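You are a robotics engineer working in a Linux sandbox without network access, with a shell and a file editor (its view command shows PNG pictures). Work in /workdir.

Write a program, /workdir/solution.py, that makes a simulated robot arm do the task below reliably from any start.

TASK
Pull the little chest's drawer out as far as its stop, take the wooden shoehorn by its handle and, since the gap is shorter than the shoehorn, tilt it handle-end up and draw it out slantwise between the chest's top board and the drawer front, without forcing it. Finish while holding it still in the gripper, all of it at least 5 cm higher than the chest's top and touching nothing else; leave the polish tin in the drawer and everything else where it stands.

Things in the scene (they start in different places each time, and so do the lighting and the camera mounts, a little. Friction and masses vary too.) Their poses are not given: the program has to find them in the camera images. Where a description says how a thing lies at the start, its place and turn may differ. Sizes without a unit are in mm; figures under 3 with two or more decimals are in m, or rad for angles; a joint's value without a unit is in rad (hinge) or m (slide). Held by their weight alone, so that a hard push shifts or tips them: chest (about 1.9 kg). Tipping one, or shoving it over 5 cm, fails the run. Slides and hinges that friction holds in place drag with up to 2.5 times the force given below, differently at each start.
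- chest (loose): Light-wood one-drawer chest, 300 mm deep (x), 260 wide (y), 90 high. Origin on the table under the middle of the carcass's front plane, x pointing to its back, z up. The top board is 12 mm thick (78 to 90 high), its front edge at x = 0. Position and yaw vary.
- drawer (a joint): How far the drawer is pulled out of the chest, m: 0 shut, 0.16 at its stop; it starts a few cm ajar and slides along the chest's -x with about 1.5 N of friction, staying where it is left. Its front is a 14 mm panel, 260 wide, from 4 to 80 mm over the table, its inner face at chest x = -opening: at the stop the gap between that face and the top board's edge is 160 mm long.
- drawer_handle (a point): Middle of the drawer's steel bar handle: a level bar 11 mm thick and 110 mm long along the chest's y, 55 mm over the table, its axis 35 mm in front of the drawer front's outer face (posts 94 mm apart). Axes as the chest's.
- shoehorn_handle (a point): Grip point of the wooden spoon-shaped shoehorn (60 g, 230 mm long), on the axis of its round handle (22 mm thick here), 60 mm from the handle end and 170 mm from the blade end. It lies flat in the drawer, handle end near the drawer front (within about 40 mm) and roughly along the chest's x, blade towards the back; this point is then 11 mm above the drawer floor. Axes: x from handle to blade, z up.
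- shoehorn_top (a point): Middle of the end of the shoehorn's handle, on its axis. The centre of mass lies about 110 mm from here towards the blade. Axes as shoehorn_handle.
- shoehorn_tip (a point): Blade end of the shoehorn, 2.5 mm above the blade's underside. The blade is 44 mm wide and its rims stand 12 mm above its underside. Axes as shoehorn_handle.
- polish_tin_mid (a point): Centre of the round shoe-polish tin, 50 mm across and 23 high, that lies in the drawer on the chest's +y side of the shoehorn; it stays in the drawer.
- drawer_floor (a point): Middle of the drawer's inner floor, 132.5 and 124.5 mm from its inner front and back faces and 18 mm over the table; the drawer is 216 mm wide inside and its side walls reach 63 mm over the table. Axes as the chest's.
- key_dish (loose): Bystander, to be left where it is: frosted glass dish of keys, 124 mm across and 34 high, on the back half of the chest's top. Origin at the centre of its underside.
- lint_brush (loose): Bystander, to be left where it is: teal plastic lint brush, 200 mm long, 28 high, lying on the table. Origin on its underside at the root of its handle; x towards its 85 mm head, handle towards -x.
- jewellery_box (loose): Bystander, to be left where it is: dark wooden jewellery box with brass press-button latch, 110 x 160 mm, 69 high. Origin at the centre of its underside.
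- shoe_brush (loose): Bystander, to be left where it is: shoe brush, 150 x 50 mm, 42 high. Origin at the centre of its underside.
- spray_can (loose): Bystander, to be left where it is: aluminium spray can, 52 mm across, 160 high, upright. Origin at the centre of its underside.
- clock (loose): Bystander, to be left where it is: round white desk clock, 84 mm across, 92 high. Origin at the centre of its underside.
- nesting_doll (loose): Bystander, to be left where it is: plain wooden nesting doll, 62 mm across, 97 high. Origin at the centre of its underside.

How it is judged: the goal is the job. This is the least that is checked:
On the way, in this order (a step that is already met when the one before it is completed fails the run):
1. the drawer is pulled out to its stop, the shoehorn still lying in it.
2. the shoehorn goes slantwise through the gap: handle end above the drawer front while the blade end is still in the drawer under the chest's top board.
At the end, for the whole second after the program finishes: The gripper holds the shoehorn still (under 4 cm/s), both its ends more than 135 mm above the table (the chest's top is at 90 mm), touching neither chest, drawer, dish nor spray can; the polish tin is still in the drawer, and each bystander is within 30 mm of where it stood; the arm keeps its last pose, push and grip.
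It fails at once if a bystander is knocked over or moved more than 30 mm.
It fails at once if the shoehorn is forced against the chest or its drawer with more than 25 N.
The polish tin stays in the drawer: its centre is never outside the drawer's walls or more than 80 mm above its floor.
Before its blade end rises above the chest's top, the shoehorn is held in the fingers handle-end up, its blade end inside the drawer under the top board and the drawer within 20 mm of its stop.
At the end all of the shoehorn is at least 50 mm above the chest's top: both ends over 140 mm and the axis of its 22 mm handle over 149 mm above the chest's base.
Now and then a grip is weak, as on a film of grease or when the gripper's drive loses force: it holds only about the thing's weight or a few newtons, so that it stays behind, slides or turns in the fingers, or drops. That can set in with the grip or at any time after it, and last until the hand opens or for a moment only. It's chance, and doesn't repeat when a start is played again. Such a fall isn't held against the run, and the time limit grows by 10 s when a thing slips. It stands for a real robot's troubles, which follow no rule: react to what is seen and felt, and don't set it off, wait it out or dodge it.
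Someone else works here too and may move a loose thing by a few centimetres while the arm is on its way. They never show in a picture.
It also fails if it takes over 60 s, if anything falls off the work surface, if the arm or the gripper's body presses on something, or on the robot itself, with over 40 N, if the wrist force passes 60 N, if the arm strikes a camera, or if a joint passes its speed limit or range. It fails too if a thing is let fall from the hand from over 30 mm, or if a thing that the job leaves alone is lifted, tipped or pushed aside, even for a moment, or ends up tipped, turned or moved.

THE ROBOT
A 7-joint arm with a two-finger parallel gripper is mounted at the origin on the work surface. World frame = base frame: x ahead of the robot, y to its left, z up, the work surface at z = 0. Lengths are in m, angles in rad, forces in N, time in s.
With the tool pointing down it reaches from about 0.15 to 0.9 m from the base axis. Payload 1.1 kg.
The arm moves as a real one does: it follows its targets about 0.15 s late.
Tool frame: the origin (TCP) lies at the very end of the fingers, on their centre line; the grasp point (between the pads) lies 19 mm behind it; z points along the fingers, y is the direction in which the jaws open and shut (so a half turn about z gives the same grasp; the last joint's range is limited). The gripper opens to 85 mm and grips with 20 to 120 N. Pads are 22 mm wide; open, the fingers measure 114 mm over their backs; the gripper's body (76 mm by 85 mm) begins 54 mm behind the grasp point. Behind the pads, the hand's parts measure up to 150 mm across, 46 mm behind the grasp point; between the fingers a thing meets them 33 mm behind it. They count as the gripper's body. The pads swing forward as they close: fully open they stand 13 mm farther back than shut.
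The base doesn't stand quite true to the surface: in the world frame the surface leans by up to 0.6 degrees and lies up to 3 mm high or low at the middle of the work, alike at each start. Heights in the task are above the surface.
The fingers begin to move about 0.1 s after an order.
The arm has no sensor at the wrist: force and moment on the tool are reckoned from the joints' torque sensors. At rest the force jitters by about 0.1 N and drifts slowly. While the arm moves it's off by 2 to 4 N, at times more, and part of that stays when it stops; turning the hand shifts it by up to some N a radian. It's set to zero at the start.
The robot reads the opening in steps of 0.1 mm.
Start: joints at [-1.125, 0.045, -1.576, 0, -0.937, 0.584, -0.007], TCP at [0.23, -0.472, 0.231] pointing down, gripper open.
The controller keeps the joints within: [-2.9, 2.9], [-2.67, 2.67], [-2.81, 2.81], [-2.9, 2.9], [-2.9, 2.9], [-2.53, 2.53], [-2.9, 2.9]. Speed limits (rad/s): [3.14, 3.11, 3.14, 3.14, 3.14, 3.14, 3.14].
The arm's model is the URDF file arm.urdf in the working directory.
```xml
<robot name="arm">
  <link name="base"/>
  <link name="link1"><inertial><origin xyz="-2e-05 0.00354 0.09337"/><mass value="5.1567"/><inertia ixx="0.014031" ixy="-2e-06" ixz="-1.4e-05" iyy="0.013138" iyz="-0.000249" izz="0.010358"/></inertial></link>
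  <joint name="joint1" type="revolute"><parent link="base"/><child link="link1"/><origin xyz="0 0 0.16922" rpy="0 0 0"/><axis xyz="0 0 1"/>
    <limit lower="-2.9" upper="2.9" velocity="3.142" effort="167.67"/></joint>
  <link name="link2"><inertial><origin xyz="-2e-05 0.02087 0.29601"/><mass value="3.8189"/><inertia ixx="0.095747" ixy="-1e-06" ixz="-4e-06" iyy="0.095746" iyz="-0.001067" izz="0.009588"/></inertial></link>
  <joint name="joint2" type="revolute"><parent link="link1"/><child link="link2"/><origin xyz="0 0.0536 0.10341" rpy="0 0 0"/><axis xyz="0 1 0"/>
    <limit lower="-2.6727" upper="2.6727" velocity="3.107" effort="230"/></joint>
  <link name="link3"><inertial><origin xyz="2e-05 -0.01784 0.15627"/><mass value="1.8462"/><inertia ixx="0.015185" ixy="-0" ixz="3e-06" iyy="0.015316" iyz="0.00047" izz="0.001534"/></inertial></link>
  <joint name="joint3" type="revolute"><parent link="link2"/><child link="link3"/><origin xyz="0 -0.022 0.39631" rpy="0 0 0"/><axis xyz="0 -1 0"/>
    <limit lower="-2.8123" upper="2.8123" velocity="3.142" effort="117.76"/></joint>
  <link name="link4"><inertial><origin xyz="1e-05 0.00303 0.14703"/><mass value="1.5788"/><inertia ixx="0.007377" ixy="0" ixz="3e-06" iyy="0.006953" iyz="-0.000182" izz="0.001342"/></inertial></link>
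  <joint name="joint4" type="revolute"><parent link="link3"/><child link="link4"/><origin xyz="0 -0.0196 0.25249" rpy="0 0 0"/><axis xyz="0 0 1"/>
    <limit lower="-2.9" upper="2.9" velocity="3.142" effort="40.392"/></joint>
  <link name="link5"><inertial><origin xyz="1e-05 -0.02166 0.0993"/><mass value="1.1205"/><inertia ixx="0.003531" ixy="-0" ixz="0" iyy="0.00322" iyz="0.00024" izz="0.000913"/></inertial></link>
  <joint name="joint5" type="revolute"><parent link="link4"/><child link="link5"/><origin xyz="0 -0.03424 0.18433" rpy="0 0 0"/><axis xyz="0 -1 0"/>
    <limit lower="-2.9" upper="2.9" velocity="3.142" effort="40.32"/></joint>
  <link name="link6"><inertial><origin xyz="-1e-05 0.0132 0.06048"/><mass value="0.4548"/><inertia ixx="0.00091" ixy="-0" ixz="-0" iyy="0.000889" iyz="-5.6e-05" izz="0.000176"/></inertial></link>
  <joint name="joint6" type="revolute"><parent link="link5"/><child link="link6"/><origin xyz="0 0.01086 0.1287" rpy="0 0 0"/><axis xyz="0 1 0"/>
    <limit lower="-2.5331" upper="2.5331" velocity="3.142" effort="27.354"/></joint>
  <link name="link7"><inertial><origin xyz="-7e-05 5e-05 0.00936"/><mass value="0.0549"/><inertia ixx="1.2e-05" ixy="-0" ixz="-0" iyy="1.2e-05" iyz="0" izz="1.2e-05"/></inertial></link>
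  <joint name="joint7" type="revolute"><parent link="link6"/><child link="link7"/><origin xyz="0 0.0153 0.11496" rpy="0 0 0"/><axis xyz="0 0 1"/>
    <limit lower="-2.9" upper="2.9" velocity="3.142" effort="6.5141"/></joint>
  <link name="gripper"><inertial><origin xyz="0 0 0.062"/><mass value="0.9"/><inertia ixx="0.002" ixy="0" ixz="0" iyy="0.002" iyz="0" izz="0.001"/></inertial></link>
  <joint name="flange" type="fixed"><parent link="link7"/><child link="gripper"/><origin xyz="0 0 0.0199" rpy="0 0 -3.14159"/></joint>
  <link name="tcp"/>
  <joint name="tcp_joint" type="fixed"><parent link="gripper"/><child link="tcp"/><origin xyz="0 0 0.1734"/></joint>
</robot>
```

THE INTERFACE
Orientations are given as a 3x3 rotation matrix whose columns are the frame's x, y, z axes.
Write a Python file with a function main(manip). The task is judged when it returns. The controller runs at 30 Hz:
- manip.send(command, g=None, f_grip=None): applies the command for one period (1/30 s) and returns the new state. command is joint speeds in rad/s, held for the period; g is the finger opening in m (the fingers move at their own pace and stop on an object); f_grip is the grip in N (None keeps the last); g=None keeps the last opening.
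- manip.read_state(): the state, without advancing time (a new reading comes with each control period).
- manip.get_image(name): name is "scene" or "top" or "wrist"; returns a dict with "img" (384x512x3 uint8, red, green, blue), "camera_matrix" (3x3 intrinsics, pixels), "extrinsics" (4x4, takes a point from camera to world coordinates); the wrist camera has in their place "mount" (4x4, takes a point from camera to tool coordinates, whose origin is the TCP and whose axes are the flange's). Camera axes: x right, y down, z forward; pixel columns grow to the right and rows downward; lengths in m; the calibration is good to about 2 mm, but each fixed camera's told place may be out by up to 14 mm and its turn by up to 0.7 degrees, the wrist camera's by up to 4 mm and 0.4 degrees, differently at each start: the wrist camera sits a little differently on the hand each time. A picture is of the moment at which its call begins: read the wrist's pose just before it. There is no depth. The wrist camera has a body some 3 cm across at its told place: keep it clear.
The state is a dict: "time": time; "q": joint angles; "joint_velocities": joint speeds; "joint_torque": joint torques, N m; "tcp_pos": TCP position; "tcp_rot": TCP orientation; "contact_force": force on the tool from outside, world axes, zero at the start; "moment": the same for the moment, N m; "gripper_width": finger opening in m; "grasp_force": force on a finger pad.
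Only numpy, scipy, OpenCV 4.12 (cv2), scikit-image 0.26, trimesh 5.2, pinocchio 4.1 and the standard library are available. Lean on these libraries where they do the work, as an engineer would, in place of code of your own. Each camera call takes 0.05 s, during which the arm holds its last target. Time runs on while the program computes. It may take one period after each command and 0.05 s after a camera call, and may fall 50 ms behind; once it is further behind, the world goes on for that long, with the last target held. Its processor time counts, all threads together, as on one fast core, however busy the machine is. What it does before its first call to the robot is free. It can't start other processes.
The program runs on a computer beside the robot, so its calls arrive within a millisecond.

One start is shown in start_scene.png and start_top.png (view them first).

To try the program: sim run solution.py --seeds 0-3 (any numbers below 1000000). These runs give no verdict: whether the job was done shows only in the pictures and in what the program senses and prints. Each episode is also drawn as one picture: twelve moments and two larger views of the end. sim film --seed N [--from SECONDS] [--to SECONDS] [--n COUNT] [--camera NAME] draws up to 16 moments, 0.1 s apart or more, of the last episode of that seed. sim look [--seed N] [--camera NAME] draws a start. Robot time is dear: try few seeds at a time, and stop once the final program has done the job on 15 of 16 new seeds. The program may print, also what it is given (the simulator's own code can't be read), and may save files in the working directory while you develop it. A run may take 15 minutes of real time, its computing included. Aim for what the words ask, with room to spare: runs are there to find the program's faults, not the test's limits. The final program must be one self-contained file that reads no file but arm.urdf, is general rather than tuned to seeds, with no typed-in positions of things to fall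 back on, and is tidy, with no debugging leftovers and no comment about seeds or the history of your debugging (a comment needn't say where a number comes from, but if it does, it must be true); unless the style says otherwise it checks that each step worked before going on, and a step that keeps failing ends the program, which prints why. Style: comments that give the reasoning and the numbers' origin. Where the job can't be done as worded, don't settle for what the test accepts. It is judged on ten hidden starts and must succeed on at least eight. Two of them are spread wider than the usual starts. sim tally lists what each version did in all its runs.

View /workdir/start_scene.png

View /workdir/start_top.png

```bash
cd /workdir; ls -la; cat arm.urdf | head -50; sim --help; sim run --help; sim look --help; sim film --help; nproc
```

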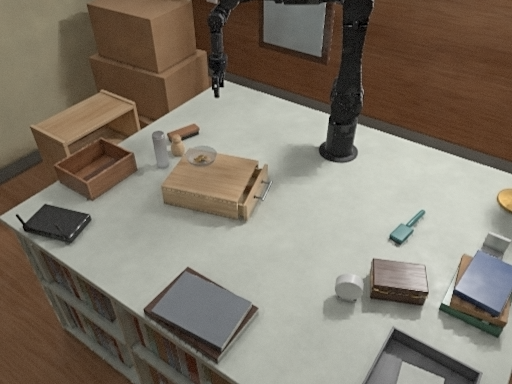

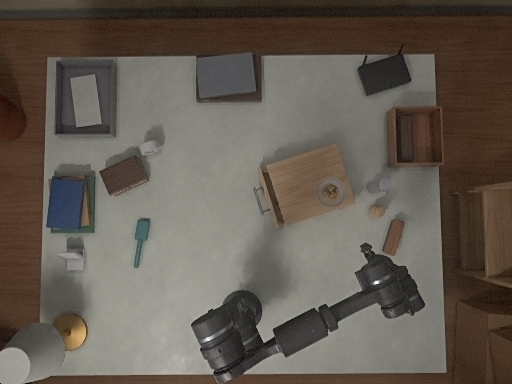

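```text
total 544
drwxr-xr-x  3 agent agent   4096 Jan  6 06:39 .
drwxr-xr-x 23 root  root    4096 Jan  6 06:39 ..
-rw-r--r--  1 agent agent   3468 Jan  1  1970 arm.urdf
drwxr-xr-x  2 agent agent   4096 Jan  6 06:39 pics
-rw-r--r--  1 agent agent 281660 Jan  1  1970 start_scene.png
-rw-r--r--  1 agent agent 257936 Jan  1  1970 start_top.png
<robot name="arm">
  <link name="base"/>
  <link name="link1"><inertial><origin xyz="-2e-05 0.00354 0.09337"/><mass value="5.1567"/><inertia ixx="0.014031" ixy="-2e-06" ixz="-1.4e-05" iyy="0.013138" iyz="-0.000249" izz="0.010358"/></inertial></link>
  <joint name="joint1" type="revolute"><parent link="base"/><child link="link1"/><origin xyz="0 0 0.16922" rpy="0 0 0"/><axis xyz="0 0 1"/>
    <limit lower="-2.9" upper="2.9" velocity="3.142" effort="167.67"/></joint>
  <link name="link2"><inertial><origin xyz="-2e-05 0.02087 0.29601"/><mass value="3.8189"/><inertia ixx="0.095747" ixy="-1e-06" ixz="-4e-06" iyy="0.095746" iyz="-0.001067" izz="0.009588"/></inertial></link>
  <joint name="joint2" type="revolute"><parent link="link1"/><child link="link2"/><origin xyz="0 0.0536 0.10341" rpy="0 0 0"/><axis xyz="0 1 0"/>
    <limit lower="-2.6727" upper="2.6727" velocity="3.107" effort="230"/></joint>
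  <link name="link3"><inertial><origin xyz="2e-05 -0.01784 0.15627"/><mass value="1.8462"/><inertia ixx="0.015185" ixy="-0" ixz="3e-06" iyy="0.015316" iyz="0.00047" izz="0.001534"/></inertial></link>
  <joint name="joint3" type="revolute"><parent link="link2"/><child link="link3"/><origin xyz="0 -0.022 0.39631" rpy="0 0 0"/><axis xyz="0 -1 0"/>
    <limit lower="-2.8123" upper="2.8123" velocity="3.142" effort="117.76"/></joint>
  <link name="link4"><inertial><origin xyz="1e-05 0.00303 0.14703"/><mass value="1.5788"/><inertia ixx="0.007377" ixy="0" ixz="3e-06" iyy="0.006953" iyz="-0.000182" izz="0.001342"/></inertial></link>
  <joint name="joint4" type="revolute"><parent link="link3"/><child link="link4"/><origin xyz="0 -0.0196 0.25249" rpy="0 0 0"/><axis xyz="0 0 1"/>
    <limit lower="-2.9" upper="2.9" velocity="3.142" effort="40.392"/></joint>
  <link name="link5"><inertial><origin xyz="1e-05 -0.02166 0.0993"/><mass value="1.1205"/><inertia ixx="0.003531" ixy="-0" ixz="0" iyy="0.00322" iyz="0.00024" izz="0.000913"/></inertial></link>
  <joint name="joint5" type="revolute"><parent link="link4"/><child link="link5"/><origin xyz="0 -0.03424 0.18433" rpy="0 0 0"/><axis xyz="0 -1 0"/>
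    <limit lower="-2.9" upper="2.9" velocity="3.142" effort="40.32"/></joint>
  <link name="link6"><inertial><origin xyz="-1e-05 0.0132 0.06048"/><mass value="0.4548"/><inertia ixx="0.00091" ixy="-0" ixz="-0" iyy="0.000889" iyz="-5.6e-05" izz="0.000176"/></inertial></link>
  <joint name="joint6" type="revolute"><parent link="link5"/><child link="link6"/><origin xyz="0 0.01086 0.1287" rpy="0 0 0"/><axis xyz="0 1 0"/>
    <limit lower="-2.5331" upper="2.5331" velocity="3.142" effort="27.354"/></joint>
  <link name="link7"><inertial><origin xyz="-7e-05 5e-05 0.00936"/><mass value="0.0549"/><inertia ixx="1.2e-05" ixy="-0" ixz="-0" iyy="1.2e-05" iyz="0" izz="1.2e-05"/></inertial></link>
  <joint name="joint7" type="revolute"><parent link="link6"/><child link="link7"/><origin xyz="0 0.0153 0.11496" rpy="0 0 0"/><axis xyz="0 0 1"/>
    <limit lower="-2.9" upper="2.9" velocity="3.142" effort="6.5141"/></joint>
  <link name="gripper"><inertial><origin xyz="0 0 0.062"/><mass value="0.9"/><inertia ixx="0.002" ixy="0" ixz="0" iyy="0.002" iyz="0" izz="0.001"/></inertial></link>
  <joint name="flange" type="fixed"><parent link="link7"/><child link="gripper"/><origin xyz="0 0 0.0199" rpy="0 0 -3.14159"/></joint>
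  <link name="tcp"/>
  <joint name="tcp_joint" type="fixed"><parent link="gripper"/><child link="tcp"/><origin xyz="0 0 0.1734"/></joint>
</robot>usage: sim [-h] {run,look,film,tally} ...

positional arguments:
  {run,look,film,tally}

options:
  -h, --help            show this help message and exit
usage: sim run [-h] [--seeds SEEDS] [--film] program

positional arguments:
  program

options:
  -h, --help     show this help message and exit
  --seeds SEEDS
  --film
usage: sim look [-h] [--seed SEED] [--camera CAMERA]

options:
  -h, --help       show this help message and exit
  --seed SEED
  --camera CAMERA
usage: sim film [-h] [--seed SEED] [--from START] [--to STOP] [--n N]
                [--camera CAMERA]

options:
  -h, --help       show this help message and exit
  --seed SEED
  --from START
  --to STOP
  --n N
  --camera CAMERA
4
```

```bash
cd /workdir; for s in 0 1 2 3 4 5 6 7 8 9 10 11; do sim look --seed $s --camera top; done; sim look --seed 0 --camera wrist; sim look --seed 1; ls pics; sim tally
```

```text
picture: /workdir/pics/look_1.png
picture: /workdir/pics/look_2.png
picture: /workdir/pics/look_3.png
picture: /workdir/pics/look_4.png
picture: /workdir/pics/look_5.png
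picture: /workdir/pics/look_6.png
picture: /workdir/pics/look_7.png
picture: /workdir/pics/look_8.png
picture: /workdir/pics/look_9.png
picture: /workdir/pics/look_10.png
picture: /workdir/pics/look_11.png
picture: /workdir/pics/look_12.png
picture: /workdir/pics/look_13.png
picture: /workdir/pics/look_14.png
look_1.png
look_10.png
look_11.png
look_12.png
look_13.png
look_14.png
look_2.png
look_3.png
look_4.png
look_5.png
look_6.png
look_7.png
look_8.png
look_9.png
no runs yet
```

```bash
cd /workdir; python3 -c "
import cv2,numpy as np
ims=[cv2.imread(f'pics/look_{i}.png') for i in range(1,15)]
print([i.shape for i in ims])
ims=[cv2.resize(i,(512,384)) for i in ims]
cv2.imwrite('m.png',np.vstack([np.hstack(ims[r*3:r*3+3]) for r in range(4)]))
"
```

View /workdir/m.png

View /workdir/pics/look_13.png

```text
[(384, 512, 3), (384, 512, 3), (384, 512, 3), (384, 512, 3), (384, 512, 3), (384, 512, 3), (384, 512, 3), (384, 512, 3), (384, 512, 3), (384, 512, 3), (384, 512, 3), (384, 512, 3), (384, 512, 3), (384, 512, 3)]
```

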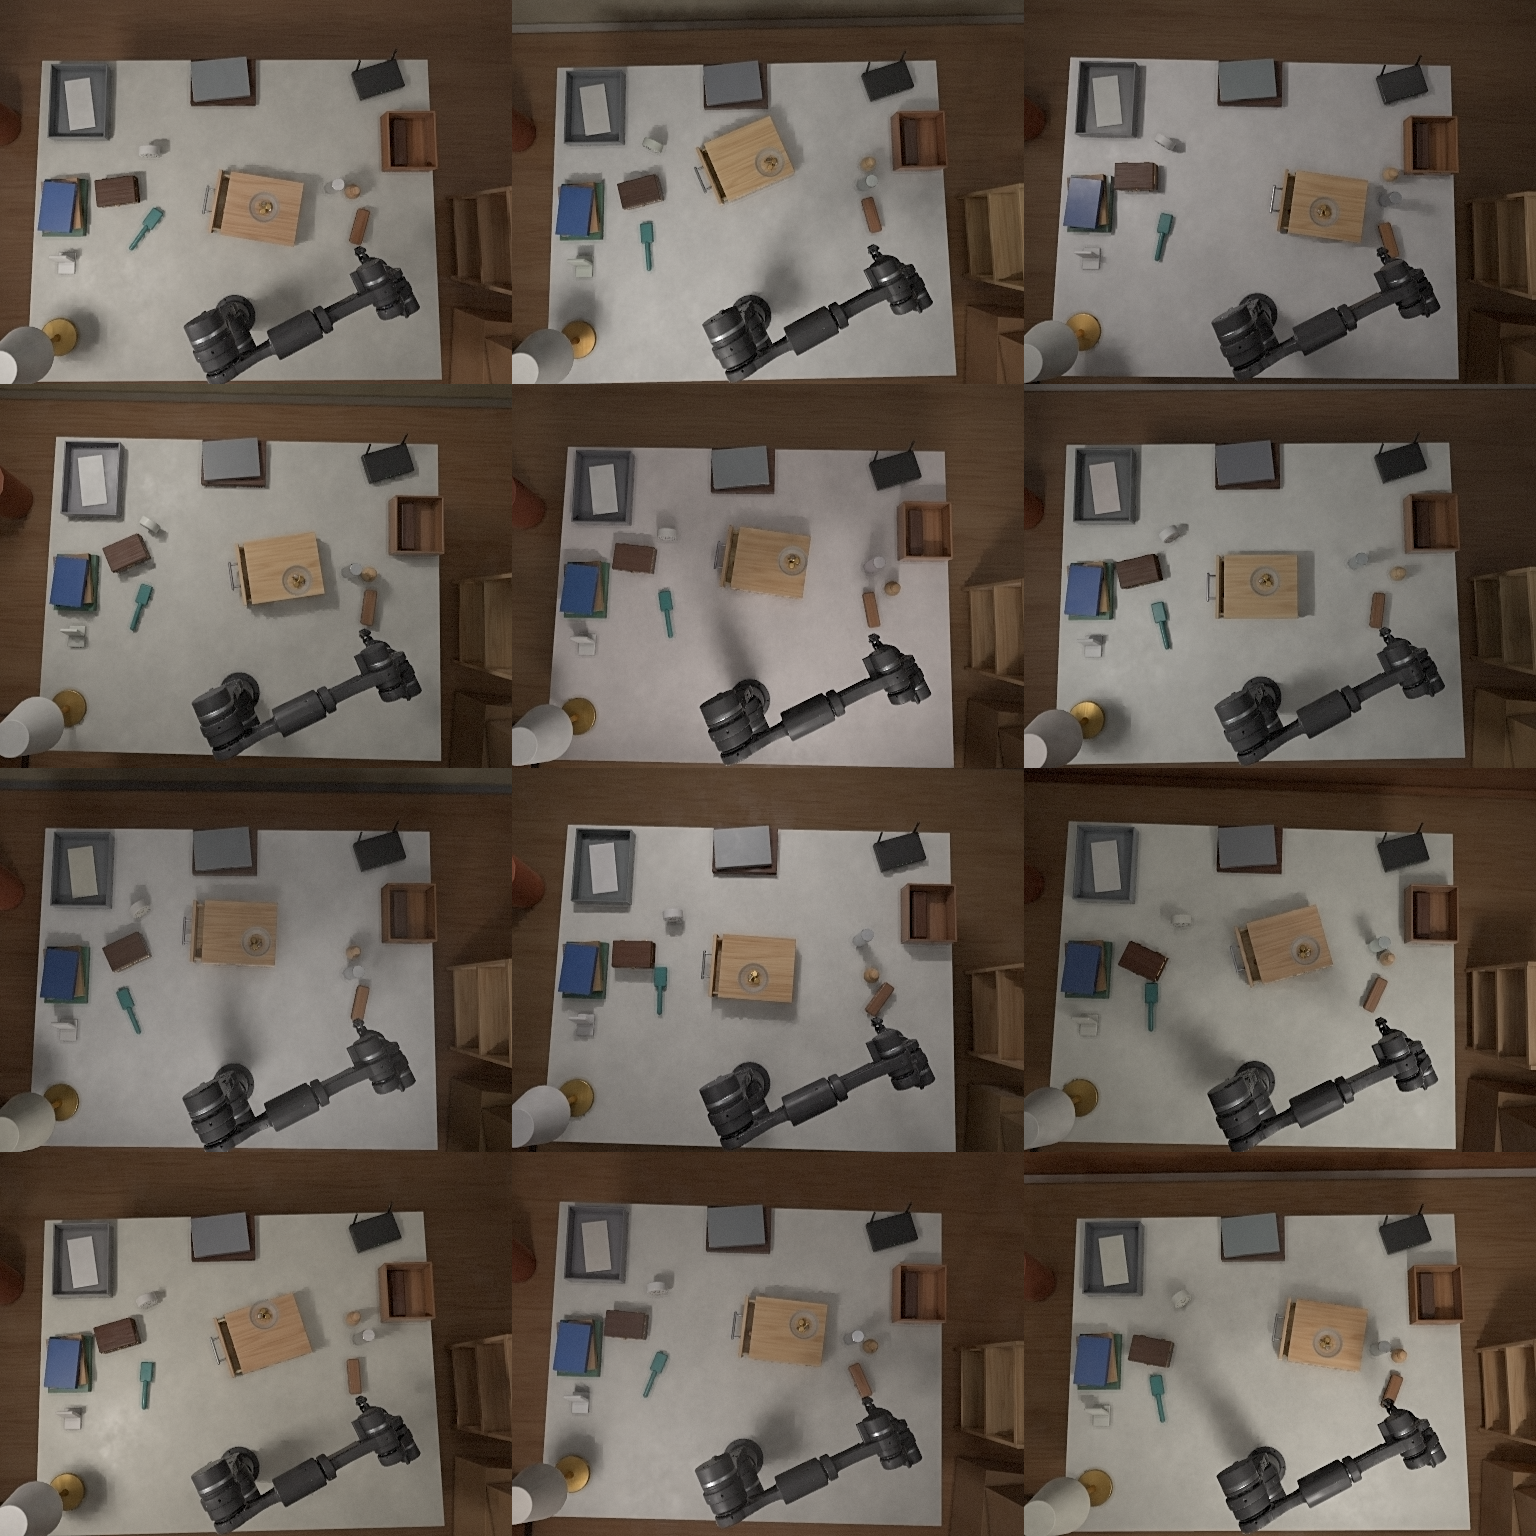

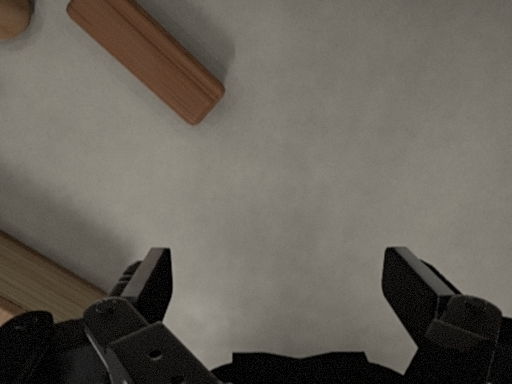

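```bash
cd /workdir; mkdir -p dev; cat > dev/probe.py <<'E'
import numpy as np, pickle
np.set_printoptions(precision=4,suppress=True)
def main(m):
    s=m.read_state(); print(s)
    d={}
    for n in ['scene','top','wrist']:
        d[n]=m.get_image(n); print(n,{k:v for k,v in d[n].items() if k!='img'})
    pickle.dump((s,d),open('dev/probe.pkl','wb'))
E
sim run dev/probe.py --seeds 0; ls dev
```

```text
seed 0: ran (1.45 s)
  peaks (forces smoothed over 0.04 s; joint_speed as a share of its limit): {'wrist_N': 0.07, 'joint_speed': 0.0}
  printed:
    {'time': 0.0, 'q': array([-1.1255,  0.0452, -1.5765,  0.0001, -0.9369,  0.5844, -0.0075]), 'joint_velocities': array([-0.0016, -0.0007, -0.0012,  0.0001,  0.0015,  0.0032, -0.    ]), 'joint_torque': array([  0.2081, -29.5992,  26.8061,  -0.6635,   1.5108,   0.0066,
             0.0044]), 'tcp_pos': array([ 0.2295, -0.4717,  0.2306]), 'tcp_rot': array([[ 0.4374, -0.8993, -0.0005],
           [-0.8993, -0.4374,  0.0013],
           [-0.0014, -0.0001, -1.    ]]), 'contact_force': array([0., 0., 0.]), 'moment': array([-0.0015, -0.001 , -0.0023]), 'grasp_force': 0.0, 'gripper_width': 0.085407}
    scene {'camera_matrix': array([[447.7598,   0.    , 253.2571],
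           [  0.    , 447.7598, 195.0873],
           [  0.    ,   0.    ,   1.    ]]), 'extrinsics': array([[-0.5761,  0.5165, -0.6335,  1.5455],
           [ 0.8173,  0.3758, -0.4369,  0.6536],
           [ 0.0123, -0.7694, -0.6386,  1.1404],
           [ 0.    ,  0.    ,  0.    ,  1.    ]])}
    top {'camera_matrix': array([[392.4458,   0.    , 257.4971],
           [  0.    , 392.4458, 191.3185],
           [  0.    ,   0.    ,   1.    ]]), 'extrinsics': array([[-0.013 , -0.9965,  0.0826,  0.3842],
           [-0.9999,  0.0124, -0.0082, -0.0822],
           [ 0.0072, -0.0827, -0.9966,  1.6705],
           [ 0.    ,  0.    ,  0.    ,  1.    ]])}
    wrist {'camera_matrix': array([[349.2378,   0.    , 250.5268],
           [  0.    , 349.2378, 186.9004],
           [  0.    ,   0.    ,   1.    ]]), 'mount': array([[-0.0006, -0.9643, -0.2649,  0.0668],
           [ 1.    , -0.0006, -0.    , -0.0099],
           [-0.0001, -0.2649,  0.9643, -0.1428],
           [ 0.    ,  0.    ,  0.    ,  1.    ]])}
1 run
probe.pkl
probe.py
```

```bash
cd /workdir; cat > dev/c.py <<'E'
import cv2,numpy as np
out=[]
for i in range(1,13):
    im=cv2.imread(f'pics/look_{i}.png')
    h=cv2.cvtColor(cv2.GaussianBlur(im,(0,0),0.8),cv2.COLOR_BGR2HSV)
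    m=((h[...,0]>=9)&(h[...,0]<=24)&(h[...,1]>65)&(h[...,2]>95)).astype(np.uint8)
    n,l,st,c=cv2.connectedComponentsWithStats(m)
    k=1+np.argmax(st[1:,4]); print(i,st[k],np.median(h[l==k],0), np.median(h[250:280,180:200].reshape(-1,3),0))
    x,y=c[k].astype(int)
    out.append(cv2.resize(im[y-60:y+60,x-75:x+65],None,fx=3,fy=3,interpolation=cv2.INTER_CUBIC))
cv2.imwrite('m.png',np.vstack([np.hstack(out[r*4:r*4+4]) for r in range(3)]))
E
python3 dev/c.py
```

View /workdir/m.png

```text
1 [ 210  171   94   75 4844] [ 14.  92. 154.] [ 19.  21. 168.]
2 [ 185  116   97   87 4610] [ 16.  97. 152.] [ 19.  13. 172.]
3 [ 261  171   83   72 4385] [ 15. 101. 123.] [ 13.  13. 135.]
4 [ 236  148   89   73 4600] [ 16.  95. 153.] [ 20.  21. 145.]
5 [ 208  142   90   72 4477] [ 15. 101. 129.] [  9.  20. 160.]
6 [ 197  171   77   63 3978] [ 17.  90. 130.] [ 23.  14. 150.]
7 [ 191  132   86   65 4158] [ 15.  93. 117.] [ 15.  12. 152.]
8 [ 198  166   86   69 4801] [ 15.  94. 145.] [ 17.  16. 143.]
9 [ 222  138   86   77 4030] [ 15.  98. 124.] [ 23.  24. 127.]
10 [ 214  141   99   83 4731] [ 14. 103. 143.] [ 20.  28. 162.]
11 [ 227  143   89   71 4653] [ 15.  99. 137.] [ 16.  20. 157.]
12 [ 254  146   90   73 4898] [ 15. 103. 146.] [ 20.  26. 126.]
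```

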